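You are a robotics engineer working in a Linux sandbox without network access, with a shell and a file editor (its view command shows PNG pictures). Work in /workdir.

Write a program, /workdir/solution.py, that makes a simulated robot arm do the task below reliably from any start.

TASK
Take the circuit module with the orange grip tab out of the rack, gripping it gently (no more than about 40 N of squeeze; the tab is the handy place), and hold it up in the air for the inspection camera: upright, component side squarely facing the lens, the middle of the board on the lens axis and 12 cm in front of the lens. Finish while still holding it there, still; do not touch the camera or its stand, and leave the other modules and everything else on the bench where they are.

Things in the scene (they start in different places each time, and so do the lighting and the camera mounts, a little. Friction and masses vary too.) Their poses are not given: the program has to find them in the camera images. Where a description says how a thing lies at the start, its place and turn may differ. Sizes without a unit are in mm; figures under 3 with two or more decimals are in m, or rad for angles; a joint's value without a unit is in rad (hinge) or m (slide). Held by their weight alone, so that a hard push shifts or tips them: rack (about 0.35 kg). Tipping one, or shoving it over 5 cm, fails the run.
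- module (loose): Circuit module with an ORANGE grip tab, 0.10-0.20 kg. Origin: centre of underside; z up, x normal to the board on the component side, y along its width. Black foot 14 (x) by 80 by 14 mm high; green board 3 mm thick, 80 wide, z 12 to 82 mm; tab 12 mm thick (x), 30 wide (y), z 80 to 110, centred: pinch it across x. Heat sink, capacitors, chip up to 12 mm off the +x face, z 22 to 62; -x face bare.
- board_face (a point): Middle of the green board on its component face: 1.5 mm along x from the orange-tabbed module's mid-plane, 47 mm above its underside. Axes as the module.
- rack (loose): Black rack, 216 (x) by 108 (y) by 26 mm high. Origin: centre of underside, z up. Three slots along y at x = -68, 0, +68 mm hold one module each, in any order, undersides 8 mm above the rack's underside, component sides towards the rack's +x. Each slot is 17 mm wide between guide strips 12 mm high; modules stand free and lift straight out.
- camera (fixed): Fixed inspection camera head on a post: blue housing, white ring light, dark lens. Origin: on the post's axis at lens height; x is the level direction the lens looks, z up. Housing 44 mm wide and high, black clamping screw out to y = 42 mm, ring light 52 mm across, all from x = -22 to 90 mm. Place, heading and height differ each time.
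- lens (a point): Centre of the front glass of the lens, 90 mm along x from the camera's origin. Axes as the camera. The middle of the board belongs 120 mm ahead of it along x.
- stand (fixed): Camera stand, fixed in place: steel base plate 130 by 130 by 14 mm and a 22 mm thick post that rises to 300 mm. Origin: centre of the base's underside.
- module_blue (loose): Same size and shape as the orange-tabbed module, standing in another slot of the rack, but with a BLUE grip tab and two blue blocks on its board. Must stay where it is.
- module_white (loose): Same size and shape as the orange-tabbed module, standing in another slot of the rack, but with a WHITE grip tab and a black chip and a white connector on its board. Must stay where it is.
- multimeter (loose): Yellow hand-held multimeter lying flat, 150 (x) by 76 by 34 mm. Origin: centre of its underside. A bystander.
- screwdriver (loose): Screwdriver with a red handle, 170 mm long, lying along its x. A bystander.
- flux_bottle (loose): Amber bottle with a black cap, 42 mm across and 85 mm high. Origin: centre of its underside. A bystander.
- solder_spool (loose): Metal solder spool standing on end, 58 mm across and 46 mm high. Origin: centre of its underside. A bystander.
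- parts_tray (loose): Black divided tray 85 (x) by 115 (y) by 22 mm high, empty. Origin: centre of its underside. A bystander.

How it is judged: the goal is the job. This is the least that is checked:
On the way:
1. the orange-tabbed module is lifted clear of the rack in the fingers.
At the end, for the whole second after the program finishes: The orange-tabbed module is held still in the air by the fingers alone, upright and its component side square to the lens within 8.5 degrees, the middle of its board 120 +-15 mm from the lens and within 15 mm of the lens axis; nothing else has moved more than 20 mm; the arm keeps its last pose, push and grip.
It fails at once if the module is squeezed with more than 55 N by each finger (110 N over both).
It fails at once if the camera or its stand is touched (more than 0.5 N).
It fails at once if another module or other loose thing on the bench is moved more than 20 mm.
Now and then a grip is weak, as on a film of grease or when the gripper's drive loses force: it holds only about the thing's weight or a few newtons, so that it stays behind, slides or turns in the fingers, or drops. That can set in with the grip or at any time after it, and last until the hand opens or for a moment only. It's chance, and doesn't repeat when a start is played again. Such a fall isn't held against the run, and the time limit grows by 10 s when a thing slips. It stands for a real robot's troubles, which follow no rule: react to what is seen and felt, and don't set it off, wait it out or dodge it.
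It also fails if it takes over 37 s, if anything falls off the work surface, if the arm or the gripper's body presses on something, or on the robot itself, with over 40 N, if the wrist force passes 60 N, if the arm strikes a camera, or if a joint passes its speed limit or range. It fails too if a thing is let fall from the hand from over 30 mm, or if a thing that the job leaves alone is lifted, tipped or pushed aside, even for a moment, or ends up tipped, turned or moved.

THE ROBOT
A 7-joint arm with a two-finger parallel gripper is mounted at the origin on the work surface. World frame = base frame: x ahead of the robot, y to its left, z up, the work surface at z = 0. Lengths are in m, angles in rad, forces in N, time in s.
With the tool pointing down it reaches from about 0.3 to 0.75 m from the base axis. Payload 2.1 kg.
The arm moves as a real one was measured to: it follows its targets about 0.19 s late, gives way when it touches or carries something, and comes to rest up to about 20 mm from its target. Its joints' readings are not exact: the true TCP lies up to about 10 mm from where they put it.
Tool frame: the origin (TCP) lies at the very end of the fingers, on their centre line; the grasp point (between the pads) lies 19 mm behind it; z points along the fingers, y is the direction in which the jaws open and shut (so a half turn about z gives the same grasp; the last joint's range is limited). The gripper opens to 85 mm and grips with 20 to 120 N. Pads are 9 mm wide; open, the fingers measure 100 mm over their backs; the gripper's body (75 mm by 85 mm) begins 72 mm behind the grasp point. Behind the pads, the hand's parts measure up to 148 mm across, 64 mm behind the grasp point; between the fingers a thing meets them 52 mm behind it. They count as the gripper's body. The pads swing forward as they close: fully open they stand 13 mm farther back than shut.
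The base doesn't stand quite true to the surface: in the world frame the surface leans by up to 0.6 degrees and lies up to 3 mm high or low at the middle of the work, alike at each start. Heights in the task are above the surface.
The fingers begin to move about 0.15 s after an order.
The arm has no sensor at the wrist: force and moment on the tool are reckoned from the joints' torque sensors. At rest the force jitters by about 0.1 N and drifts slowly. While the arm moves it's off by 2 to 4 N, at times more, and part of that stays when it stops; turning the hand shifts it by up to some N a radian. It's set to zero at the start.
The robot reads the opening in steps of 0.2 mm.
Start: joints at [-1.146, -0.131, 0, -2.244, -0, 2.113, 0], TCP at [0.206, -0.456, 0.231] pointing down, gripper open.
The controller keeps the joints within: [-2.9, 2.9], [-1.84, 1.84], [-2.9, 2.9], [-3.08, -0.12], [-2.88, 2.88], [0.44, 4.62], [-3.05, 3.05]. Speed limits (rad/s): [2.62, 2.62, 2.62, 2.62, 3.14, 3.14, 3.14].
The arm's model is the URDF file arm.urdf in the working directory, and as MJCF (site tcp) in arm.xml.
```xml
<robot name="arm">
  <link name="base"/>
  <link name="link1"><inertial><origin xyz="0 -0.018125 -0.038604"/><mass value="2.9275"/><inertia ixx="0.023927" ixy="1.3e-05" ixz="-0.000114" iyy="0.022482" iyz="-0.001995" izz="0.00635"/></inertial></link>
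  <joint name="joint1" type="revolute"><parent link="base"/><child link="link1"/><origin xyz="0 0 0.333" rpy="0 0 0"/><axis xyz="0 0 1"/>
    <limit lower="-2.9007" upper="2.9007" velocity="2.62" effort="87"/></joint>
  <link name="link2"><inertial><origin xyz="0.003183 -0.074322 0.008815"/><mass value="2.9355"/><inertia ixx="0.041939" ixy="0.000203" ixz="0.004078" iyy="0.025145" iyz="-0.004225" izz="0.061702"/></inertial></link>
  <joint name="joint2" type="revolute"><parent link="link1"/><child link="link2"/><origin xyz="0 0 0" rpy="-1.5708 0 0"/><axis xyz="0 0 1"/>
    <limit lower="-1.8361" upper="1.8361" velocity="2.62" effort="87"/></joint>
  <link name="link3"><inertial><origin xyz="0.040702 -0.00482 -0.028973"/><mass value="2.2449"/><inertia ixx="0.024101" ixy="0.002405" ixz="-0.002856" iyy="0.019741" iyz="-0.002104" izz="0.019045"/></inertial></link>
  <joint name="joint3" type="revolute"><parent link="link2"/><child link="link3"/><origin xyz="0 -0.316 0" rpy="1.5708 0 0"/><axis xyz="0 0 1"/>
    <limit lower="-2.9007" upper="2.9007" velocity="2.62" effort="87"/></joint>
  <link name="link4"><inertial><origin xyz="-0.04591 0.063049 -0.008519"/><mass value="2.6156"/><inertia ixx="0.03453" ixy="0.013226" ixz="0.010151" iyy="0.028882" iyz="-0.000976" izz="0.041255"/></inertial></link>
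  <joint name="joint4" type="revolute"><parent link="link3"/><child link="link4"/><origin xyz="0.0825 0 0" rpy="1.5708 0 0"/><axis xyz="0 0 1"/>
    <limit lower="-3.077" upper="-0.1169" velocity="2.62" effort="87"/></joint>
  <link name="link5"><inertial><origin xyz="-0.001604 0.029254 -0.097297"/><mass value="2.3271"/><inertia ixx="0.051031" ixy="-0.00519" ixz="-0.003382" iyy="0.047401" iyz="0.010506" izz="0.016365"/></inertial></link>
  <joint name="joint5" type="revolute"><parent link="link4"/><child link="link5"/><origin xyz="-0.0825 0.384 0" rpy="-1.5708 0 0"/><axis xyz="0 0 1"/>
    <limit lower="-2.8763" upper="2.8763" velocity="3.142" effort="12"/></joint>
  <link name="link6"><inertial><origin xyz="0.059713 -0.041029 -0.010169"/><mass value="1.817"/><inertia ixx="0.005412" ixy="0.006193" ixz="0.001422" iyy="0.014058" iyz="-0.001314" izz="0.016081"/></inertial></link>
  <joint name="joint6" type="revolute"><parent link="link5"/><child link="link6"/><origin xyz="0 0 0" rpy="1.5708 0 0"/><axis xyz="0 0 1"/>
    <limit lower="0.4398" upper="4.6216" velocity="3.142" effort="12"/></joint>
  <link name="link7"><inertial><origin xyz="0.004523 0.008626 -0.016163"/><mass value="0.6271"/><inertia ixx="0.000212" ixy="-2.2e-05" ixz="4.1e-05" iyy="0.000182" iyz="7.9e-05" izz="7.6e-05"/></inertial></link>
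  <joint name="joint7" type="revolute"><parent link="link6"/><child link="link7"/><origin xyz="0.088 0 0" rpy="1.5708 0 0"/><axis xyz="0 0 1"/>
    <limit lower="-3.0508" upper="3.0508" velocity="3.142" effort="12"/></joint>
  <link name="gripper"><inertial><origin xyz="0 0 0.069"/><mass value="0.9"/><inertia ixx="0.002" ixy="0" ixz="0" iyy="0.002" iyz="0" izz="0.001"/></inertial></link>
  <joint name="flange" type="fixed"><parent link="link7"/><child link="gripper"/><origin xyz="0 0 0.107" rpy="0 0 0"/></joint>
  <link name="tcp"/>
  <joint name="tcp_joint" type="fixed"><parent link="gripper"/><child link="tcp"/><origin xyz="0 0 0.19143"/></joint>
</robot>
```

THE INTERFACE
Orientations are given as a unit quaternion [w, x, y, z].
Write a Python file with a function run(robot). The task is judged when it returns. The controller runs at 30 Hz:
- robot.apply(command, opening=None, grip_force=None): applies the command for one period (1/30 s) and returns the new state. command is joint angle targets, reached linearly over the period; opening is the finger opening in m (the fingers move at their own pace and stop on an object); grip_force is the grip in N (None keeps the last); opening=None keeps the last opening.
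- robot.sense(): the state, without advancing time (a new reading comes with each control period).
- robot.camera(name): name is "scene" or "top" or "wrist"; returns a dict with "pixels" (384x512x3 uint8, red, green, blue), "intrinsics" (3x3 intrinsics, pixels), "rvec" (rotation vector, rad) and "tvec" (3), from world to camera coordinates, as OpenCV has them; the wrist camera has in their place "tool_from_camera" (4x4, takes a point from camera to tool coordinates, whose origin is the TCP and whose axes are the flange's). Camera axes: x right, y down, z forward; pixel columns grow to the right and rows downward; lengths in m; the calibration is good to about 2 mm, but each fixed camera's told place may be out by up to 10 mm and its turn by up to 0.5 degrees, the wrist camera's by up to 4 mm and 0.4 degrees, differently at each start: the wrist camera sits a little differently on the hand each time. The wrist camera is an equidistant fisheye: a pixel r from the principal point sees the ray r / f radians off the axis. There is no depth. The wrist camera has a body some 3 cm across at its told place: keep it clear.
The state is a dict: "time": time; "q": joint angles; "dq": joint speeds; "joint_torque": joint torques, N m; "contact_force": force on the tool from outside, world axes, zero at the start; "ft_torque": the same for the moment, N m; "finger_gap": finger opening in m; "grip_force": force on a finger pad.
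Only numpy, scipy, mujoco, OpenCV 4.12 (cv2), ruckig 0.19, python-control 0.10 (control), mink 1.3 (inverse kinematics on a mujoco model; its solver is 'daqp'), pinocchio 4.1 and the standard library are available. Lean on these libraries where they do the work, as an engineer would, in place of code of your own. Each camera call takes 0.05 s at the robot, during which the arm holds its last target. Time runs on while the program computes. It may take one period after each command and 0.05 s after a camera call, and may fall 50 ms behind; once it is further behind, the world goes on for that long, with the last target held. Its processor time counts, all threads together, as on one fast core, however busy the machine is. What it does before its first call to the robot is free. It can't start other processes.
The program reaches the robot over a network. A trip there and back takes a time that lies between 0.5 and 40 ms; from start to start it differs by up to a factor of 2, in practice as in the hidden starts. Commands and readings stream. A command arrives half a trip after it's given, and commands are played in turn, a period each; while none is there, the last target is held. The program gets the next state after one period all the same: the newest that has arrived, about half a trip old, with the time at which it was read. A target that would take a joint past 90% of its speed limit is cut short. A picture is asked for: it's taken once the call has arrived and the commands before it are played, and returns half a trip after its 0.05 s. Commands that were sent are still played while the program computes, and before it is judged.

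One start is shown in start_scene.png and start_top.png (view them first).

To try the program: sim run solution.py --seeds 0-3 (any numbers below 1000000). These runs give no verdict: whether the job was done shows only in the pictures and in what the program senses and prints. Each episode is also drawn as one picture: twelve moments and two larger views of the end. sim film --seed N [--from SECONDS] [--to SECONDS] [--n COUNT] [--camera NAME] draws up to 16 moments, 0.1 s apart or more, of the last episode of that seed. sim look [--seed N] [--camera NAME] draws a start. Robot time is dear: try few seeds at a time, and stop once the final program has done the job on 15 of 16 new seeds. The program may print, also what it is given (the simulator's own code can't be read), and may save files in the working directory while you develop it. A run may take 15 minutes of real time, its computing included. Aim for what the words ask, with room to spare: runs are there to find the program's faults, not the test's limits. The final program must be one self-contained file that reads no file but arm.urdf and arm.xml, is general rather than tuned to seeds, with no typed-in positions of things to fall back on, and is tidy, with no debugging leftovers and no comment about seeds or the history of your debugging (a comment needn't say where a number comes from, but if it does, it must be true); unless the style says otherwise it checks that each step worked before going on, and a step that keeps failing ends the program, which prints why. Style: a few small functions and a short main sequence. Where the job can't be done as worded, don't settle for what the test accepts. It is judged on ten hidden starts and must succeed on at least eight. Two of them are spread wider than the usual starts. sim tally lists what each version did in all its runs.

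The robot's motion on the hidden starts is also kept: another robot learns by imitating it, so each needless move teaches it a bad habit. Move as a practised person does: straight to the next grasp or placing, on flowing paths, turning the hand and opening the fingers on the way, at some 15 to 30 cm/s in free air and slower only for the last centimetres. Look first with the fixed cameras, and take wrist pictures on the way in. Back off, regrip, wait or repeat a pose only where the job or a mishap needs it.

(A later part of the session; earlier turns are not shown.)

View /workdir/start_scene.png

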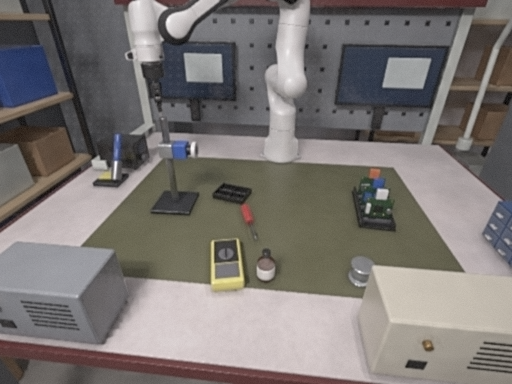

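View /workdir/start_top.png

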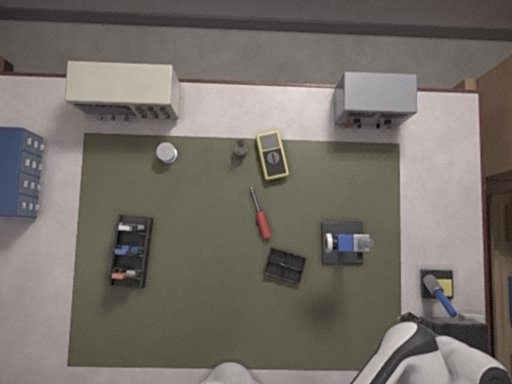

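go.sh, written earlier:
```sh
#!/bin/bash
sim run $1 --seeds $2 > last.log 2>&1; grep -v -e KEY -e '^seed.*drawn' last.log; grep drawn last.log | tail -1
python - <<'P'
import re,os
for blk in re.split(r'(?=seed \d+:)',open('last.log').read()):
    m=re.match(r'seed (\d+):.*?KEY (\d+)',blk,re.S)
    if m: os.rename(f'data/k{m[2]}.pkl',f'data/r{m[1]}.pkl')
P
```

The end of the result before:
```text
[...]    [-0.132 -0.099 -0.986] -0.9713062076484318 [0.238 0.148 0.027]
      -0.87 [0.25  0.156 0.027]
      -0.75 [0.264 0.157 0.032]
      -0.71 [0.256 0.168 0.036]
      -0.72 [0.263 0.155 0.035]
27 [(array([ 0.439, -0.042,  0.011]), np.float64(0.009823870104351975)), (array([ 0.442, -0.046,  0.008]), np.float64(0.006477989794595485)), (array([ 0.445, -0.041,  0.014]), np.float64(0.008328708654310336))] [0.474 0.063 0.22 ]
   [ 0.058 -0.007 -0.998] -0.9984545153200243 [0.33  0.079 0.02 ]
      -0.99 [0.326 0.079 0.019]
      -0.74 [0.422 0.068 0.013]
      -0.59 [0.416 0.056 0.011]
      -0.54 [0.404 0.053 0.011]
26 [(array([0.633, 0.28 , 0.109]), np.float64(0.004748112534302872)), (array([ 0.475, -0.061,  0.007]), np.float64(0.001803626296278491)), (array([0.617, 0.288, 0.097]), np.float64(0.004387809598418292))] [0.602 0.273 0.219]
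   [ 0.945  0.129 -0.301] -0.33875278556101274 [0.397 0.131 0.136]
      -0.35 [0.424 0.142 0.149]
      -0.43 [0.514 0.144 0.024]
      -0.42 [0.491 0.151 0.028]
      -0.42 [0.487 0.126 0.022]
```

```bash
cd /workdir && cat -n solution.py | sed -n 1,420p
```

```bash
cd /workdir && cat -n solution.py | sed -n 420,800p; cat t11.py; cat go.sh
```

```text
     1	"""Take the orange-tabbed module from its rack and hold it before the inspection camera.
     2	
     3	The fixed cameras give first poses; the wrist camera corrects them on the way in, by fitting the
     4	outlines of simple solids. A slipping module is set down and gripped again, a fallen one stood up.
     5	"""
     6	import itertools
     7	
     8	import cv2
     9	import mink
    10	import mujoco
    11	import numpy as np
    12	import ruckig
    13	from numpy.linalg import inv, norm
    14	from scipy.spatial.transform import Rotation
    15	
    16	cv2.setNumThreads(1)
    17	
    18	PERIOD = 1 / 30
    19	SHUTTER = 0.05          # time a camera call takes
    20	SQUEEZE = 30.0
    21	OPENING = 0.05
    22	FAST, MEDIUM, SLOW = 0.28, 0.2, 0.16
    23	POST_TOP = 0.30
    24	RACK_FLOOR = 0.008
    25	SLOTS = (-0.068, 0.0, 0.068)
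    26	ATTEMPTS = 4
    27	UPRIGHT = np.cos(0.17)  # a module that leans less than this is standing on its foot
    28	UP = np.array([0.0, 0.0, 1.0])
    29	
    30	
    31	class Failure(Exception):
    32	    """The job cannot go on."""
    33	
    34	
    35	class Slip(Exception):
    36	    """The module is not, or no longer, held firmly."""
    37	
    38	
    39	# ---------------------------------------------------------------- geometry
    40	
    41	def pose(at=(0, 0, 0), turn=(0, 0, 0)):
    42	    """4x4 pose from a position and a rotation vector."""
    43	    T = np.eye(4)
    44	    T[:3, :3], T[:3, 3] = Rotation.from_rotvec(turn).as_matrix(), at
    45	    return T
    46	
    47	
    48	def place(T, points):
    49	    return np.asarray(points) @ T[:3, :3].T + T[:3, 3]
    50	
    51	
    52	def nudged(T, step):
    53	    """T shifted by step[:3] and turned about its own origin by step[3:], along world axes."""
    54	    moved = pose(turn=step[3:]) @ T
    55	    moved[:3, 3] = T[:3, 3] + step[:3]
    56	    return moved
    57	
    58	
    59	def raised(T, height):
    60	    return nudged(T, np.r_[height * UP, 0, 0, 0])
    61	
    62	
    63	def heading(T):
    64	    return np.arctan2(T[1, 0], T[0, 0])
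    65	
    66	
    67	def offset(start, end):
    68	    """The step that nudges start onto end."""
    69	    turn = Rotation.from_matrix(end[:3, :3] @ start[:3, :3].T)
    70	    return np.r_[end[:3, 3] - start[:3, 3], turn.as_rotvec()]
    71	
    72	
    73	def span(step):
    74	    """Length of a step, a radian of turn counting as 0.2 m."""
    75	    return max(norm(step[:3]), 0.2 * norm(step[3:]))
    76	
    77	
    78	def spun(points, yaws):
    79	    """The points turned about z by each of the yaws."""
    80	    return np.einsum("nij,kj->nki", Rotation.from_rotvec(np.outer(yaws, UP)).as_matrix(), points)
    81	
    82	
    83	def grid(xs, ys, zs):
    84	    """All combinations of coordinates given in mm; two values per axis make a box."""
    85	    return np.array(list(itertools.product(xs, ys, zs))) / 1000
    86	
    87	
    88	def drum(xs, radius):
    89	    """Circles about the x axis, in mm."""
    90	    angles = np.linspace(0, 2 * np.pi, 24, endpoint=False)
    91	    return np.array([(x, radius * np.cos(a), radius * np.sin(a)) for x in xs for a in angles]) / 1000
    92	
    93	
    94	# A shape is a list of convex parts, each with the RGB weights that set it off from its
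    95	# surroundings. Parts without weights only hide others.
    96	ORANGE, BLUE, GREEN, WHITE = np.array([[1, -.5, -.5], [-.5, -.5, 1], [-1.5, 1.5, 0], [.2, .2, .2]])
    97	MODULE = [(grid((-6, 6), (-15, 15), (80, 110)), ORANGE),
    98	          (grid((-1.5, 1.5), (-40, 40), (12, 82)), GREEN),
    99	          (grid((-7, 7), (-40, 40), (0, 14)), -WHITE)]
   100	HEAD = [(grid((22, 60), (-21.3, 21.3), (-21.3, 21.3)), BLUE),      # rounded edges: a little undersize
   101	        (drum((78.3, 90), 25.3), WHITE),
   102	        (drum((90.3,), 14), -WHITE),
   103	        (drum((60, 78), 15), None),
   104	        (grid((-22, 22), (-22, 22), (-22, 22)), None)]
   105	PADS = [(grid((-4.5, 4.5), (side * 25, side * 26), (-38, -4)), -WHITE) for side in (-1, 1)]
   106	TAB = np.array([0, 0, 0.1])             # a point in the tab, module frame
   107	HOUSING = np.array([0.04, 0, 0])        # middle of the blue housing, head frame
   108	HALF_TURN = pose(turn=np.pi * UP)
   109	PINCH = pose((0, 0, 0.076), (np.pi / np.sqrt(2), np.pi / np.sqrt(2), 0))    # tool in module frame
   110	ON_SHOW = pose((0.09 + 0.12 + 0.0015, 0, -0.047)) @ HALF_TURN               # module in head frame
   111	
   112	
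   113	# ---------------------------------------------------------------- pictures
   114	
   115	class View:
   116	    """A picture and the place it was taken from; tool is given for the wrist camera."""
   117	
   118	    def __init__(self, shot, tool=None, skew=0.0):
   119	        self.tool = tool
   120	        self.pose = (inv(pose(shot["tvec"], shot["rvec"])) if tool is None
   121	                     else tool @ pose((0, skew, 0)) @ shot["tool_from_camera"])
   122	        self.eye = self.pose[:3, 3]
   123	        K = np.asarray(shot["intrinsics"])
   124	        self.focal, self.centre = K[0, 0], K[:2, 2]
   125	        self.image = cv2.GaussianBlur(shot["pixels"].astype(np.float32), (0, 0), 0.7)
   126	
   127	    def project(self, points):
   128	        local = (points - self.eye) @ self.pose[:3, :3]
   129	        side, depth = local[..., :2], local[..., 2:]
   130	        if self.tool is None:
   131	            return self.centre + self.focal * side / depth
   132	        radius = norm(side, axis=-1, keepdims=True) + 1e-12
   133	        return self.centre + self.focal * side / radius * np.arctan2(radius, depth)
   134	
   135	    def at_height(self, pixel, z):
   136	        """The point at height z that is seen at the pixel."""
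   137	        side = (pixel - self.centre) / self.focal
   138	        radius = norm(side) + 1e-12
   139	        ray = self.pose[:3, :3] @ np.r_[side, 1 if self.tool is None else radius / np.tan(radius)]
   140	        return self.eye + ray * (z - self.eye[2]) / ray[2]
   141	
   142	    def inside(self, pixels):
   143	        return ((pixels > 3) & (pixels < np.array(self.image.shape[1::-1]) - 4)).all(-1)
   144	
   145	    def sample(self, pixels):
   146	        table = pixels.reshape(-1, pixels.shape[-2], 2).astype(np.float32)
   147	        rgb = cv2.remap(self.image, table, None, cv2.INTER_LINEAR, borderMode=cv2.BORDER_REPLICATE)
   148	        return rgb.reshape(*pixels.shape[:-1], 3)
   149	
   150	    def colours(self, points):
   151	        return self.sample(self.project(points))
   152	
   153	    def blobs(self, test, least):
   154	        """Centres of the patches of at least so many pixels that pass the colour test."""
   155	        mask = test(*cv2.split(self.image)).astype(np.uint8)
   156	        _, _, stats, centres = cv2.connectedComponentsWithStats(mask)
   157	        return centres[1:][stats[1:, cv2.CC_STAT_AREA] >= least]
   158	
   159	
   160	def is_orange(r, g, b):
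   161	    return (r - g > 16) & (g - b > 0.17 * (r - b)) & (g - b < 0.55 * (r - b)) & (r - b > 0.17 * r)
   162	
   163	
   164	def is_blue(r, g, b):
   165	    return b - np.maximum(r, g) > 18
   166	
   167	
   168	def triangulate(views, points):
   169	    """Where the lines of sight from each view to its point meet, and by how much they miss."""
   170	    rays = [(p - v.eye) / norm(p - v.eye) for v, p in zip(views, points)]
   171	    across = [np.eye(3) - np.outer(r, r) for r in rays]
   172	    point = np.linalg.solve(sum(across), sum(a @ v.eye for a, v in zip(across, views)))
   173	    return point, sum(norm(a @ (point - v.eye)) for a, v in zip(across, views))
   174	
   175	
   176	def outline(view, shape, T):
   177	    """Unhidden points on the parts' silhouettes (shape frame), with pixels, normals and weights."""
   178	    rows = []
   179	    for index, (corners, colour) in enumerate(shape):
   180	        if colour is None:
   181	            continue
   182	        pixels = view.project(place(T, corners)).astype(np.float32)
   183	        hull = cv2.convexHull(pixels, returnPoints=False)[:, 0]
   184	        for a, b in zip(hull, np.roll(hull, -1)):
   185	            count = int(np.clip(norm(pixels[b] - pixels[a]) / 3, 1, 40))
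   186	            along = (np.arange(count)[:, None] + 0.5) / count
   187	            edge = corners[b] - corners[a]
   188	            rows.append(np.c_[corners[a] + along * edge, np.tile(np.r_[edge, colour, index], (count, 1))])
   189	    rows = np.vstack(rows)
   190	    eye = place(inv(T), view.eye)
   191	    for index, (corners, _) in enumerate(shape):
   192	        cuts = (np.array([corners.min(0), corners.max(0)])[:, None] - eye) / (rows[:, :3] - eye + 1e-9)
   193	        enter, leave = cuts.min(0).max(1), cuts.max(0).min(1)
   194	        rows = rows[(rows[:, 9] == index) | (enter > leave) | (enter > 0.995)]
   195	    pixels, onward = (view.project(place(T, rows[:, :3] + k * rows[:, 3:6])) for k in (0, 0.01))
   196	    normals = (onward - pixels)[:, ::-1] * [1, -1] / (norm(onward - pixels, axis=1)[:, None] + 1e-12)
   197	    return rows[:, :3], pixels, normals, rows[:, 6:9]
   198	
   199	
   200	def contrasts(view, shape, T, shifts):
   201	    """How well the shape's outline stands out at T, for each of the shifts."""
   202	    points, _, normals, colours = (column[::2] for column in outline(view, shape, T))
   203	    pixels = view.project(place(T, points) + shifts[:, None])
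   204	    edges = np.einsum("snc,nc->sn", view.sample(pixels - 2 * normals) - view.sample(pixels + 2 * normals), colours)
   205	    return (edges.clip(-20, 20) * view.inside(pixels)).mean(1)
   206	
   207	
   208	def seek(view, shape, guess, shifts):
   209	    """The guess, moved by that shift which makes its outline stand out most."""
   210	    return nudged(guess, np.r_[shifts[contrasts(view, shape, guess, shifts).argmax()], 0, 0, 0])
   211	
   212	
   213	def around(reach, pitch):
   214	    """A level grid of shifts, given in mm."""
   215	    steps = np.arange(-reach, reach + 1, pitch)
   216	    return grid(steps, steps, (0,))
   217	
   218	
   219	def match_edges(view, shape, T, reach):
   220	    """Pair outline points with the colour edge found within reach pixels along their normals."""
   221	    points, pixels, normals, colours = outline(view, shape, T)
   222	    steps = np.arange(-reach - 1, reach + 1.1, 0.5)
   223	    levels = np.einsum("nkc,nc->nk", view.sample(pixels[:, None] + steps[:, None] * normals[:, None]), colours)
   224	    fall, steps = levels[:, :-4] - levels[:, 4:], steps[2:-2]
   225	    peak = np.argmax(fall * np.exp(-0.5 * (steps / reach) ** 2), 1).clip(1, len(steps) - 2)
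   226	    before, top, after = (fall[np.arange(len(peak)), peak + k] for k in (-1, 0, 1))
   227	    shift = steps[peak] + 0.25 * np.clip((after - before) / np.maximum(2 * top - before - after, 1e-6), -2, 2)
   228	    found = view.inside(pixels) & (top > 6)
   229	    expected = max(view.inside(pixels).sum(), 0.6 * len(points), 1)
   230	    return points[found], (pixels + shift[:, None] * normals)[found], normals[found], expected
   231	
   232	
   233	def fit(view, shape, guess, doubt, reaches=(6, 3, 2)):
   234	    """Refine a pose that is uncertain by doubt (along and about its own axes, at its first part).
   235	
   236	    Also returns the share of the outline that the picture confirms.
   237	    """
   238	    pivot = shape[0][0].mean(0)
   239	
   240	    def moved(step):
   241	        return guess @ pose(pivot + step[:3], step[3:]) @ pose(-pivot)
   242	
   243	    step, stiffness = np.zeros(6), (np.asarray(doubt) + 1e-6) ** -2
   244	    for reach in reaches:
   245	        points, edges, normals, expected = match_edges(view, shape, moved(step), reach)
   246	        misses = [((view.project(place(moved(step + probe), points)) - edges) * normals).sum(1)
   247	                  for probe in 1e-5 * np.eye(7, 6, -1)]
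   248	        miss, slope = misses[0], (np.array(misses[1:]) - misses[0]).T / 1e-5
   249	        change = np.zeros(6)
   250	        for k in range(2, 8):
   251	            weighted = slope.T * 0.25 / (1 + ((miss + slope @ change) / (reach / k + 0.3)) ** 2)
   252	            change = -np.linalg.solve(weighted @ slope + np.diag(stiffness), weighted @ miss + stiffness * step)
   253	        step = step + change
   254	    return moved(step), np.sum(abs(miss + slope @ change) < 1) / expected
   255	
   256	
   257	# ---------------------------------------------------------------- finding things
   258	
   259	def head_guess(top, scene, pixel):
   260	    """Heading (from above) and height (from the side) of a head whose housing is at this top pixel."""
   261	    yaws = np.radians(np.arange(0, 360, 3))
   262	    housing = top.at_height(pixel, 0.7 * POST_TOP)
   263	    ring, barrel = (np.log(top.colours(spun(points - HOUSING, yaws) + housing).mean(-1) + 10)
   264	                    for points in (grid((85,), (-18, -9, 0, 9, 18), (18,)), grid((67,), (-9, 0, 9), (14,))))
   265	    yaw = yaws[np.argmax(ring.mean(1) - barrel.mean(1))]
   266	    heights = np.arange(0.12, POST_TOP, 0.005)
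   267	    spots = np.array([top.at_height(pixel, z) + slack * scene.pose[:3, 0]
   268	                      for z in heights for slack in np.linspace(-0.024, 0.024, 9)])
   269	    body, rim = (scene.colours(spun(points - HOUSING, [yaw]) + spots[:, None])
   270	                 for points in (grid((28, 40, 52), (-14, 14), (-14, 0, 14)), drum((86,), 21)))
   271	    best = np.argmax(np.minimum(body @ BLUE, 30).mean(1) + 0.3 * (rim @ WHITE).mean(1))
   272	    return [pose(at, yaw * UP) @ pose(-HOUSING) for at in (top.at_height(pixel, spots[best, 2]), spots[best])]
   273	
   274	
   275	def find_head(top, scene):
   276	    """Pose of the inspection camera: the blue patch that best bears out its shape in both views."""
   277	    found = []
   278	    for pixel in top.blobs(is_blue, 100):
   279	        if 0.25 < np.hypot(*top.at_height(pixel, 0.7 * POST_TOP)[:2]) < 0.95:
   280	            above, beside = head_guess(top, scene, pixel)
   281	            above, share = fit(top, HEAD, above, (.01, .01, 0, 0, 0, .15), (4, 3, 2))
   282	            beside[:3, :3] = above[:3, :3]
   283	            beside, other = fit(scene, HEAD, beside, (.01, .01, .01, 0, 0, .02), (6, 4, 3, 2))
   284	            found.append((share + other, above, beside))
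   285	    share, above, beside = max(found, key=lambda f: f[0], default=(0, None, None))
   286	    if share < 0.8:
   287	        raise Failure("the inspection camera is not to be seen")
   288	    housing, _ = triangulate((top, scene), (place(above, HOUSING), place(beside, HOUSING)))
   289	    above[:3, 3] += housing - place(above, HOUSING)
   290	    return above
   291	
   292	
   293	def find_tabs(views):
   294	    """Places of orange patches on which two of the views agree, each with their disagreement."""
   295	    seen = [[view.at_height(pixel, 0) for pixel in view.blobs(is_orange, 25)] for view in views]
   296	    places = [triangulate((views[i], views[j]), pair) for i, j in itertools.combinations(range(len(views)), 2)
   297	              for pair in itertools.product(seen[i], seen[j])]
   298	    places = [(p, miss) for p, miss in places if miss < 0.04 and -0.02 < p[2] < 0.15 and 0.25 < norm(p[:2]) < 0.85]
   299	    if not places:
   300	        raise Failure("the orange tab is not to be seen")
   301	    return places
   302	
   303	
   304	def looks_bare(view, module):
   305	    """Whether the board's face towards the camera is green all over, that is, has no components."""
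   306	    shades = np.log(view.colours(place(module, grid((0,), np.linspace(-29, 29, 12), np.linspace(34, 64, 7)))) + 10)
   307	    usual = np.median(shades, 0)
   308	    return usual @ GREEN > 0.1 and np.percentile(norm(shades - usual, axis=1), 90) < 0.2
   309	
   310	
   311	def find_rack(top, tab, yaws):
   312	    """Heading of the dark rectangle around the tab, and the slot in which the tab stands."""
   313	    def border(x, y):
   314	        return np.r_[grid(np.linspace(-x, x, 12), (-y, y), (15,)), grid((-x, x), np.linspace(-y, y, 6), (15,))]
   315	
   316	    def contrast(centre):
   317	        outer, inner = (np.log(top.colours(spun(points + centre, yaws) + tab * [1, 1, 0])[..., 1] + 10)
   318	                        for points in (border(113, 59), border(103, 49)))
   319	        return np.clip(outer - inner, -0.4, 0.4).mean(1)
   320	
   321	    slack = grid((-3, 3), (-8, -4, 0, 4, 8), (0,))
   322	    scores = np.array([np.max([contrast(shift - [slot, 0, 0]) for shift in slack], 0) for slot in SLOTS])
   323	    slot, turn = np.unravel_index(scores.argmax(), scores.shape)
   324	    return yaws[turn], SLOTS[slot]
   325	
   326	
   327	def find_in_rack(top, scene):
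   328	    """Pose of the racked module; the module nearest the scene camera shows which way they all face."""
   329	    tab, _ = min(find_tabs((top, scene)), key=lambda t: t[1] + abs(t[0][2] - RACK_FLOOR - TAB[2]))
   330	    from_above = top.at_height(top.project(tab), RACK_FLOOR + TAB[2])
   331	    yaw, slot = find_rack(top, from_above, np.arctan2(*(scene.eye - tab)[1::-1]) + np.radians(np.arange(-90, 90, 2)))
   332	    module = pose(np.r_[(tab + from_above)[:2] / 2, RACK_FLOOR], yaw * UP)
   333	    in_scene = seek(scene, MODULE[:1], module, around(20, 2) @ scene.pose[:3, :3].T)
   334	    return module @ HALF_TURN if looks_bare(scene, in_scene @ pose((SLOTS[-1] - slot, 0, 0))) else module
   335	
   336	
   337	def find_fallen(wrist, top, scene, last):
   338	    """Pose of a dropped module, taken to be facing more like its last pose than the other way."""
   339	    tab, _ = min(find_tabs((wrist, scene, top)), key=lambda t: t[1] + 0.1 * norm(t[0] - last[:3, 3]))
   340	    tab = min((wrist.at_height(pixel, tab[2]) for pixel in wrist.blobs(is_orange, 100)),
   341	              key=lambda p: norm(p - tab), default=tab)
   342	    guesses = [pose(tab, yaw * UP) @ pose(turn=(0, lean, 0)) @ pose(-TAB)
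   343	               for yaw in np.radians(range(0, 360, 12)) for lean in np.radians(range(0, 91, 15))]
   344	    guesses = [T for T in guesses if -0.015 < T[2, 3] < 0.045]
   345	    guesses.sort(key=lambda T: -sum(contrasts(view, MODULE, T, shifts @ view.pose[:3, :3].T).max()
   346	                                    for view, shifts in ((wrist, around(8, 4)), (scene, around(25, 5)))))
   347	    fits = [fit(wrist, MODULE, seek(wrist, MODULE, T, around(16, 2)), (.01, .01, .01, .1, .1, .1), (10, 6, 3, 2))
   348	            for T in guesses[:4]]
   349	    module, share = max(fits, key=lambda f: f[1], default=(None, 0))
   350	    if share < 0.4:
   351	        raise Failure("the dropped module cannot be made out")
   352	    if module[2, 2] > UPRIGHT:
   353	        module = pose(place(module, TAB) - TAB, heading(module) * UP)
   354	    return module if module[:3, 1] @ last[:3, 1] > 0 else module @ HALF_TURN
   355	
   356	
   357	class Bench:
   358	    """Where there is room on the bench, for putting things right after a slip."""
   359	
   360	    HAND = np.array([[0, -40, -85, 36], [0, 40, -85, 36], [0, 0, -140, 50], [0, 0, -220, 60],
   361	                     [0, 0, -300, 80], [-83, 0, -172, 25]]) / 1000      # balls in the tool frame
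   362	
   363	    def __init__(self, top, head, module):
   364	        self.top = top
   365	        post = grid((0,), (0,), range(0, 301, 20)) + head[:3, 3] * [1, 1, 0]
   366	        self.solid = np.r_[post, place(head, grid(range(-20, 91, 22), (-25, 25), (-25, 25))),
   367	                           place(module, grid(range(-136, 137, 34), (-40, 0, 40), (40, 95)))]
   368	
   369	    def room(self, tool):
   370	        """Least distance of the hand from the camera, its stand, the rack and the end of its reach."""
   371	        balls = place(tool, self.HAND[:, :3])
   372	        gaps = norm(balls[:, None] - self.solid, axis=-1).min(1) - self.HAND[:, 3]
   373	        return min(gaps.min(), 0.76 - norm(balls[4] - 0.333 * UP))
   374	
   375	    def free_spot(self, near):
   376	        """The nearest place within easy reach where the mat shows all around."""
   377	        spots = around(200, 10) + near * [1, 1, 0]
   378	        r, g, b = np.moveaxis(self.top.colours(spots[:, None] + around(60, 12)), -1, 0)
   379	        clutter = ((g - b < 0.08 * g) | (abs(r - g) > 0.12 * g)).mean(1)
   380	        awkward = abs(np.hypot(*spots.T[:2]) - 0.53) > 0.17
   381	        return spots[np.argmin(3 * clutter + awkward + np.hypot(*(spots - near).T[:2]))]
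   382	
   383	
   384	def sight_module(view, module):
   385	    """The module's pose as the wrist camera sees it, or None."""
   386	    guess = seek(view, MODULE[:1], module, around(36, 2))
   387	    lean = 0 if module[2, 2] > UPRIGHT else 0.1
   388	    T, share = fit(view, MODULE[:2], guess, (.01, .01, .01, lean, lean, .1), (8, 4, 2))
   389	    _, tab_share = fit(view, MODULE[:1], T, np.zeros(6), (2,))
   390	    return T if tab_share > 0.6 and share > 0.4 else None       # the board may be lost in shadow
   391	
   392	
   393	def sight_head(view, head):
   394	    """The inspection camera's pose as the wrist camera sees it, or None."""
   395	    T, share = fit(view, HEAD, seek(view, HEAD, head, around(48, 3)), (.02, .02, .02, 0, 0, .05), (8, 4, 2, 2))
   396	    return T if share > 0.55 else None
   397	
   398	
   399	# ---------------------------------------------------------------- the arm
   400	
   401	def wrist_angle(tool):
   402	    """Roughly the last joint's angle for a pose of the downward tool."""
   403	    return (np.arctan2(tool[1, 3], tool[0, 3]) - heading(tool) + np.pi) % (2 * np.pi) - np.pi
   404	
   405	
   406	def profile(start=(0, 0), **targets):
   407	    """A jerk-limited run along one axis, from a speed and an acceleration."""
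   408	    wish, run = ruckig.InputParameter(1), ruckig.Trajectory(1)
   409	    wish.current_velocity, wish.current_acceleration = [start[0]], [start[1]]
   410	    for name, value in targets.items():
   411	        setattr(wish, name, value)
   412	    ruckig.Ruckig(1).calculate(wish, run)
   413	    return run
   414	
   415	
   416	class Arm:
   417	    """Moves the tool along overlapping strokes, so that one move flows into the next."""
   418	
   419	    # The drives act as springs and dampers, at the flange and at each joint; fitted to logged moves.
   420	    SPRING = np.repeat([350, 14], 3), np.array([34, 25, 49, 20, 35, 20, 8.6])
```

```text
   420	    SPRING = np.repeat([350, 14], 3), np.array([34, 25, 49, 20, 35, 20, 8.6])
   421	    DAMPER = np.repeat([37, 2], 3), np.array([4.8, 6.1, 5, 5.2, 3, 2.2, 1.1])
   422	    FRICTION = np.array([0.7, 0.8, 0.65, 0.7, 0.5, 0.5, 0.37])
   423	    BIAS = np.array([0.1, 1.4, 0.15, -1.4, 0, -0.35, 0])
   424	    DELAY = 0.055       # from a command to the reading that shows it
   425	
   426	    def __init__(self, robot):
   427	        model = mujoco.MjModel.from_xml_path("arm.xml")
   428	        model.joint("joint4").range[1] = -0.6       # never straighten the elbow
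   429	        self.plan, self.scratch = mink.Configuration(model), mink.Configuration(model)
   430	        self.reach = mink.FrameTask("tcp", "site", position_cost=1.0, orientation_cost=0.3)
   431	        self.posture = mink.PostureTask(model, cost=[0, 0, 0.02, 0, 0, 0, 0])
   432	        self.limits = [mink.ConfigurationLimit(model, min_distance_from_limits=0.1)]
   433	        self.robot, self.state = robot, robot.sense()
   434	        self.plan.update(self.state["q"])
   435	        self.posture.set_target(self.state["q"])
   436	        self.goal = self.tool()
   437	        self.strokes = []
   438	        self.clock, self.ticked = 0.0, self.state["time"]
   439	        self.speed, self.trim, self.direction = np.zeros((3, 7))
   440	        self.felt, self.drift = np.zeros((2, 3))
   441	        self.command, self.opening, self.skew = self.plan.q, None, 0.0
   442	
   443	    def tool(self, q=None):
   444	        self.scratch.update(self.state["q"] if q is None else q)
   445	        return self.scratch.get_transform_frame_to_world("tcp", "site").as_matrix()
   446	
   447	    def move(self, goal, speed):
   448	        """Add a stroke from the last goal to this one, starting now."""
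   449	        step = offset(self.goal, goal)
   450	        if abs(wrist_angle(goal) - wrist_angle(self.goal) + step[5]) > np.pi and abs(step[5]) > 1:
   451	            step[3:] *= 1 - 2 * np.pi / norm(step[3:])    # the wrist must go the long way round
   452	        length = max(span(step), 1e-5)
   453	        run = profile(target_position=[length], max_velocity=[speed], max_acceleration=[0.55], max_jerk=[2.5])
   454	        self.strokes.append((self.clock, run, length, step / length))
   455	        self.goal = goal
   456	
   457	    def halt(self):
   458	        """Brake all strokes."""
   459	        self.goal, strokes, self.strokes = self.setpoint(), self.strokes, []
   460	        for begun, run, _, direction in strokes:
   461	            run = profile(np.ravel(run.at_time(self.clock - begun))[1:], max_acceleration=[1.2], max_jerk=[10],
   462	                          control_interface=ruckig.ControlInterface.Velocity)
   463	            length = run.at_time(run.duration)[0][0]
   464	            self.strokes.append((self.clock, run, length, direction))
   465	            self.goal = nudged(self.goal, length * direction)
   466	
   467	    def setpoint(self):
   468	        T = self.goal
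   469	        for begun, run, length, direction in reversed(self.strokes):
   470	            T = nudged(T, (run.at_time(self.clock - begun)[0][0] - length) * direction)
   471	        return T
   472	
   473	    def gains(self, pair):
   474	        """Joint-space matrix of a pair of flange and joint gains."""
   475	        J = self.plan.get_frame_jacobian("gripper", "body")
   476	        return J.T * pair[0] @ J + np.diag(pair[1])
   477	
   478	    def step(self, ahead=0.0):
   479	        """One period: follow the strokes, making up for the arm's inertia, friction and sag."""
   480	        elapsed = np.clip(self.state["time"] - self.ticked, PERIOD, 3 * PERIOD)
   481	        self.ticked, self.clock = self.state["time"], self.clock + elapsed
   482	        self.strokes = [s for s in self.strokes if self.clock - s[0] < s[1].duration]
   483	        last = self.plan.q
   484	        self.reach.set_target(mink.SE3.from_matrix(self.setpoint()))
   485	        for _ in range(2):
   486	            change = mink.solve_ik(self.plan, [self.reach, self.posture], 1.0, "daqp", 1e-5, limits=self.limits)
   487	            self.plan.integrate_inplace(change, 1.0)
   488	        q = self.plan.q
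   489	        speed = (q - last) / elapsed
   490	        push, self.speed = np.clip((speed - self.speed) / elapsed, -5, 5), speed
   491	        self.direction = np.clip(self.direction + (q - last) / 0.001, -1, 1)
   492	        error = q - (self.DELAY + elapsed) * speed - self.state["q"]
   493	        error -= speed * (speed @ error) / (speed @ speed + 0.01)     # being late is no error
   494	        self.trim = np.clip(self.trim + 2.5 * PERIOD * error, -0.03, 0.03)
   495	        torque = (self.plan.get_inertia_matrix() @ push + self.gains(self.DAMPER) @ speed
   496	                  + 0.7 * self.FRICTION * self.direction - self.BIAS)
   497	        self.command = q + ahead * speed + np.linalg.solve(self.gains(self.SPRING), torque) + self.trim + 0.8 * error
   498	        self.keep()
   499	
   500	    def keep(self):
   501	        """One period on the last command; force is felt against its slowly drifting reading."""
   502	        self.state = self.robot.apply(self.command, self.opening, SQUEEZE)
   503	        self.felt = self.state["contact_force"] - self.drift
   504	        self.drift = self.drift + self.felt * PERIOD / 2.0
   505	        if norm(self.felt) > 22:
   506	            self.robot.apply(self.state["q"])
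   507	            raise Failure("the hand has run into something")
   508	
   509	    def wait(self, seconds):
   510	        for _ in range(round(seconds / PERIOD)):
   511	            self.step()
   512	
   513	    def close_in(self, distance):
   514	        """Go on until the goal is no farther than this, or the strokes are over."""
   515	        while self.strokes and self.to_go() > distance:
   516	            self.step()
   517	
   518	    def touch_down(self, distance=0.0, until=lambda: False):
   519	        """Like close_in, but stay where the hand is if it meets something below it."""
   520	        while self.strokes and self.to_go() > distance and not until():
   521	            self.step()
   522	            if self.felt[2] > 8:
   523	                self.plan.update(self.state["q"])
   524	                self.goal, self.strokes, self.speed = self.tool(), [], np.zeros(7)
   525	
   526	    def to_go(self):
   527	        return span(offset(self.tool(), self.goal))
   528	
   529	    def wrist_view(self):
   530	        if self.strokes:
   531	            self.step(ahead=SHUTTER / 2)
   532	        shot = self.robot.camera("wrist")
   533	        self.state = self.robot.sense()
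   534	        return View(shot, self.tool(self.state["q"] - SHUTTER * self.state["dq"]), self.skew)
   535	
   536	    def fixed_views(self):
   537	        return [View(self.robot.camera(name)) for name in ("top", "scene")]
   538	
   539	
   540	class Grip:
   541	    """Keeps track of the module in the fingers, by feel and through the wrist camera."""
   542	
   543	    def __init__(self, arm, module):
   544	        self.arm, self.doubts, self.weak_for = arm, 0, np.inf
   545	        # The module in the tool frame: as steered by, as last seen, and as first seen.
   546	        self.held = self.seen = self.first = inv(arm.tool()) @ module
   547	        self.feel()
   548	        self.seen = self.first = self.measure(arm.wrist_view())
   549	
   550	    def measure(self, view):
   551	        """The module's pose in the tool frame; the last one if the picture is not clear."""
   552	        slides = grid((0,), (0,), np.arange(0, 30, 2)) @ view.tool[:3, :3].T
   553	        guess = seek(view, MODULE[:1], view.tool @ self.seen, slides)
   554	        T, share = fit(view, MODULE, guess, (.002, .002, .004, .06, .005, .005), (8, 4, 2))
   555	        self.doubts = 0 if share > 0.45 else self.doubts + 1
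   556	        return self.seen if self.doubts else inv(view.tool) @ T
   557	
   558	    def lost(self):
   559	        return self.arm.state["finger_gap"] < 0.007
   560	
   561	    def feel(self):
   562	        self.weak_for = self.weak_for + PERIOD if self.arm.state["grip_force"] < 0.25 * SQUEEZE else 0
   563	        if self.lost():
   564	            raise Slip("the module is not between the fingers")
   565	        if self.weak_for > 0.15:
   566	            raise Slip("the fingers have lost their force")
   567	
   568	    def watch(self, seconds, step=None):
   569	        """Go on for a while, then check the grip in a wrist picture; returns it and the new slide."""
   570	        for _ in range(round(seconds / PERIOD)):
   571	            (step or self.arm.step)()
   572	            self.feel()
   573	        view = self.arm.wrist_view()
   574	        last, self.seen = self.seen, self.measure(view)
   575	        slide, total = (norm(place(self.seen, TAB) - place(T, TAB)) for T in (last, self.first))
   576	        turn = norm(offset(self.first, self.seen)[3:])
   577	        if total > 0.004 or turn > 0.09:
   578	            self.held = self.seen
   579	        if total > 0.012 or turn > 0.3 or self.doubts > 2:
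   580	            raise Slip("the module is sliding out of the fingers")
   581	        return view, slide
   582	
   583	
   584	# ---------------------------------------------------------------- the job
   585	
   586	def set_off(arm, goal, head, hanging=0.0):
   587	    """Start for the goal, swinging up and away from the inspection camera if it is close to the way."""
   588	    start, way = arm.goal[:3, 3], goal[:3, 3] - arm.goal[:3, 3]
   589	    peaks = place(head, [(0, 0, POST_TOP - head[2, 3]), (0.03, 0, 0.03), (0.07, 0, 0.03)])
   590	    shares = np.clip((peaks - start)[:, :2] @ way[:2] / (way[:2] @ way[:2] + 1e-9), 0, 1)
   591	    gaps = peaks - (start + np.outer(shares, way))
   592	    room = np.hypot(gaps[:, 0], gaps[:, 1])
   593	    rises = gaps[:, 2] + hanging + 0.03
   594	    near = (room < 0.125) & (rises > 0) & (shares < 1)
   595	    if not near.any():
   596	        arm.move(goal, FAST)
   597	        return
   598	    away = np.cross(UP, way) / np.hypot(*way[:2])
   599	    away *= np.sign(away @ (start - head[:3, 3]))
   600	    lack = 0.14 - room[near].min()
   601	    swing = np.r_[min(lack, 0.07) * away + min(rises[near].max(), 1.5 * lack) * UP, 0, 0, 0]
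   602	    arm.move(nudged(arm.goal, swing), MEDIUM)
   603	    arm.wait(0.15)
   604	    arm.move(nudged(goal, swing), FAST)
   605	    while arm.strokes and (goal - arm.tool())[:3, 3] @ way > (1 - shares[near].max()) * (way @ way):
   606	        arm.step()
   607	    arm.move(goal, 0.1)
   608	
   609	
   610	def choose_pinch(module, head):
   611	    """Of the two ways round to pinch the tab, the one that twists the wrist less, here and on show."""
   612	    return min((PINCH, PINCH @ HALF_TURN),
   613	               key=lambda p: max(abs(wrist_angle(module @ p)), abs(wrist_angle(head @ ON_SHOW @ p))))
   614	
   615	
   616	def centre_camera(arm):
   617	    """Measure from the pads how far the wrist camera sits to the side of its told place."""
   618	    view = arm.wrist_view()
   619	    pads, share = fit(view, PADS, view.tool, (.002, .005, 0, 0, 0, 0), (10, 5, 2))
   620	    if share > 0.4:
   621	        arm.skew -= (inv(view.tool) @ pads)[1, 3]
   622	
   623	
   624	def approach(arm, module, pinch, head):
   625	    """Bring the open hand over the tab, unless it is in line with it already."""
   626	    arm.opening = OPENING
   627	    aside = offset(np.eye(4), inv(arm.goal) @ module @ pinch)
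   628	    if np.hypot(*aside[:2]) > 0.012 or norm(aside[3:]) > 0.3:
   629	        set_off(arm, module @ pinch @ pose((0, 0, -0.11)), head)
   630	        arm.close_in(0.3)
   631	        if arm.state["finger_gap"] > OPENING - 0.001:
   632	            centre_camera(arm)
   633	        arm.close_in(0.07)
   634	
   635	
   636	def grasp(arm, module, pinch):
   637	    """Go down on the tab, steering by the wrist camera, and pinch it."""
   638	    arm.move(module @ pinch, SLOW)
   639	    sighted = False
   640	    for _ in range(10):
   641	        seen = sight_module(arm.wrist_view(), module)
   642	        if seen is not None and not (sighted and span(offset(module, seen)) > 0.015):
   643	            module, sighted = seen, True
   644	            arm.move(module @ pinch, SLOW)
   645	        due = arm.clock + 0.18
   646	        arm.touch_down(until=lambda: arm.clock > due)
   647	        if arm.to_go() < (0.03 if sighted else 0.06):
   648	            break
   649	    if not sighted:
   650	        arm.halt()
   651	        raise Slip("the tab is not where it was expected")
   652	    arm.touch_down(0.003)
   653	    arm.opening = 0.0
   654	    for _ in range(21):
   655	        arm.step()
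   656	        if arm.state["grip_force"] > 0.7 * SQUEEZE:
   657	            break
   658	    return module
   659	
   660	
   661	def lift(arm, grip):
   662	    """Draw the module straight up until its foot is about to clear its neighbours' tabs."""
   663	    arm.move(raised(arm.goal, 0.135), MEDIUM)
   664	    while arm.strokes and arm.to_go() > 0.06:
   665	        grip.watch(0.17)
   666	
   667	
   668	def present(arm, grip, head):
   669	    """Carry the module to the lens, steering by the wrist camera; returns the miss once it rests there."""
   670	    set_off(arm, head @ ON_SHOW @ inv(grip.held), head, hanging=0.08)
   671	    deadline = arm.state["time"] + 9
   672	    while arm.state["time"] < deadline:
   673	        resting = not arm.strokes
   674	        view, slide = grip.watch(0.3, arm.keep) if resting else grip.watch(0.1 if arm.to_go() < 0.12 else 0.3)
   675	        seen = sight_head(view, head) if arm.to_go() < 0.09 else None
   676	        if seen is None:
   677	            if resting:     # a step back widens the view
   678	                arm.move(arm.goal @ pose((0, 0, -0.01)), SLOW)
   679	            continue
   680	        head = seen
   681	        goal = head @ ON_SHOW @ inv(grip.held)
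   682	        miss = offset(ON_SHOW, inv(head) @ view.tool @ grip.held)
   683	        if resting and slide < 0.0015 and norm(miss[:3]) < 0.005 and norm(miss[3:]) < 0.045:
   684	            return miss
   685	        if resting or (abs(offset(arm.goal, goal)) > np.repeat([0.003, 0.025], 3)).any():
   686	            arm.move(goal, SLOW)
   687	    raise Failure("the module could not be brought to rest in front of the lens")
   688	
   689	
   690	# ---------------------------------------------------------------- after a slip
   691	
   692	def set_down(arm, grip, module, bench):
   693	    """Stand a slipping module back where it was picked up or, once away from there, on the mat."""
   694	    now = arm.goal @ grip.first
   695	    if np.hypot(*offset(module, now)[:2]) > 0.01:
   696	        module = pose(bench.free_spot(now[:3, 3]), heading(now) * UP)
   697	        arm.move(raised(module, now[2, 3] - module[2, 3]) @ inv(grip.first), FAST)
   698	        arm.close_in(0.06)
   699	    arm.move(module @ inv(grip.first), MEDIUM)
   700	    arm.touch_down(until=grip.lost)
   701	    arm.halt()
   702	    return module
   703	
   704	
   705	def recover(arm, grip, module, bench):
   706	    """Let go of a bad grip, without dropping the module if that can be helped, and find it again."""
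   707	    arm.halt()
   708	    if grip and not grip.lost():
   709	        module = set_down(arm, grip, module, bench)
   710	    last = arm.goal @ grip.first if grip else module
   711	    arm.opening = OPENING
   712	    arm.wait(0.5)
   713	    seen = sight_module(arm.wrist_view(), module)
   714	    if seen is not None and np.hypot(*offset(module, seen)[:2]) < 0.008:
   715	        return seen
   716	    arm.move(raised(arm.goal, max(0.0, 0.22 - arm.goal[2, 3])), MEDIUM)
   717	    arm.close_in(0.003)
   718	    return find_fallen(arm.wrist_view(), *arm.fixed_views(), last)
   719	
   720	
   721	def plan_stand_up(module, bench):
   722	    """A pinch across the tab's width and a place to stand the module, leaving the hand most room."""
   723	    up = module[2, :3]
   724	    lean, spot = np.arctan2(up[0], up[2]), bench.free_spot(place(module, TAB / 2))
   725	    plans = []
   726	    for share, flip, turn in itertools.product((0.5, 0.7), (np.eye(4), HALF_TURN), (0, -1, 1, -2, 2)):
   727	        pinch = pose((0, 0, 0.097), (0, np.pi + share * lean, 0)) @ pose((0, 0, 0.005)) @ flip
   728	        stood = pose(spot, (np.arctan2(-module[0, 1], module[1, 1]) + 0.8 * turn) * UP)
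   729	        tools = [raised(T @ pinch, height) for T in (module, stood) for height in (0, 0.06, 0.12)]
   730	        room = min(bench.room(tool) for tool in tools)
   731	        if max(abs(wrist_angle(tool)) for tool in tools) < 2.6 and room > 0.005:
   732	            face_in_view = tools[0][2, 0] < 0
   733	            plans.append((min(room, 0.04) + 0.02 * face_in_view - 0.003 * abs(turn) - 0.03 * share, pinch, stood))
   734	    if not plans:
   735	        raise Failure("there is no room for the hand where the module has fallen")
   736	    return max(plans, key=lambda p: p[0])[1:]
   737	
   738	
   739	def sight_sag(view, held):
   740	    """The in-hand pose of a module held by the sides of its tab, about which it may have turned."""
   741	    guesses = [view.tool @ held @ pose(TAB, (0, angle, 0)) @ pose(-TAB) for angle in np.linspace(-0.6, 0.6, 9)]
   742	    T, share = max((fit(view, MODULE, T, (.002, .002, .002, .03, .1, .03)) for T in guesses), key=lambda f: f[1])
   743	    return inv(view.tool) @ T if share > 0.4 else held
   744	
   745	
   746	def stand_up(arm, module, head, bench):
   747	    """Pick up a fallen module by the sides of its tab and stand it on the mat."""
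   748	    pinch, stood = plan_stand_up(module, bench)
   749	    approach(arm, module, pinch, head)
   750	    module = grasp(arm, module, pinch)
   751	    held = inv(arm.tool()) @ module
   752	    arm.move(raised(arm.goal, 0.13), MEDIUM)
   753	    arm.close_in(0.04)
   754	    if arm.state["finger_gap"] > 0.02:
   755	        arm.move(raised(stood, max(0.05, (arm.goal @ held)[2, 3] - 0.02)) @ inv(held), FAST)
   756	        arm.close_in(0.003)
   757	    if arm.state["finger_gap"] < 0.02:
   758	        raise Slip("the fallen module is not between the fingers")
   759	    arm.move(stood @ inv(sight_sag(arm.wrist_view(), held)), SLOW)
   760	    arm.touch_down()
   761	    arm.opening = OPENING
   762	    arm.wait(0.35)
   763	    arm.move(arm.goal @ pose((0, 0, -0.1)), MEDIUM)
   764	    arm.close_in(0.04)
   765	    return stood
   766	
   767	
   768	# ---------------------------------------------------------------- main sequence
   769	
   770	def show_module(arm):
   771	    top, scene = arm.fixed_views()
   772	    head, module = find_head(top, scene), find_in_rack(top, scene)
   773	    bench = Bench(top, head, module)
   774	    for _ in range(ATTEMPTS):
   775	        grip = None
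   776	        try:
   777	            if module[2, 2] < UPRIGHT:
   778	                module = stand_up(arm, module, head, bench)
   779	            pinch = choose_pinch(module, head)
   780	            approach(arm, module, pinch, head)
   781	            module = grasp(arm, module, pinch)
   782	            grip = Grip(arm, module)
   783	            lift(arm, grip)
   784	            return present(arm, grip, head)
   785	        except Slip as slip:
   786	            print(f"Gripping again: {slip}.")
   787	            module = recover(arm, grip, module, bench)
   788	    raise Failure(f"no firm grip in {ATTEMPTS} attempts")
   789	
   790	
   791	def run(robot):
   792	    arm = Arm(robot)
   793	    try:
   794	        miss = show_module(arm)
   795	        print(f"Holding the module {1000 * norm(miss[:3]):.1f} mm and {np.degrees(norm(miss[3:])):.1f} degrees "
   796	              f"from its place, with {arm.state['grip_force']:.0f} N.")
   797	    except Failure as failure:
   798	        print(f"Stopped: {failure}.")
import pickle,solution
from solution import *
from fitlib import fk
np.set_printoptions(precision=3,suppress=True)
def m(view,module):
    shades = np.log(view.colours(place(module, grid((0,), np.linspace(-29, 29, 12), np.linspace(34, 64, 7)))) + 10)
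    u=np.median(shades,0); c=shades-shades.mean(1,keepdims=True)
    return np.array([u@GREEN,np.percentile(norm(shades-u,axis=1),90),np.percentile(norm(c-np.median(c,0),axis=1),90)])
for r in(31,29,27,26):
    log,sh=pickle.load(open(f'data/r{r}.pkl','rb')); k=[i for i,s in enumerate(sh) if s[0]=='top'][1]; w=View(sh[k-1][1],fk(sh[k-1][3]['q'])); t,s=View(sh[k][1]),View(sh[k+1][1])
    print(r,find_tabs((w,s,t)),w.tool[:3,3])
    try:
        T=find_fallen(w,t,s,w.tool@inv(PINCH)); d=w.eye-place(T,TAB/2); print('  ',T[:3,0],T[:3,0]@d/norm(d),m(w,T))
        for x in sh[k+2:k+6]:
            v=View(x[1],fk(x[3]['q']-.05*x[3]['dq'])); S=sight_module(v,T)
            if S is not None: d=v.eye-place(S,TAB/2); print('     ',round(S[:3,0]@d/norm(d),2),m(v,S))
    except Failure as e: print(e)
#!/bin/bash
sim run $1 --seeds $2 > last.log 2>&1; grep -v -e KEY -e '^seed.*drawn' last.log; grep drawn last.log | tail -1
python - <<'P'
import re,os
for blk in re.split(r'(?=seed \d+:)',open('last.log').read()):
    m=re.match(r'seed (\d+):.*?KEY (\d+)',blk,re.S)
    if m: os.rename(f'data/k{m[2]}.pkl',f'data/r{m[1]}.pkl')
P
```

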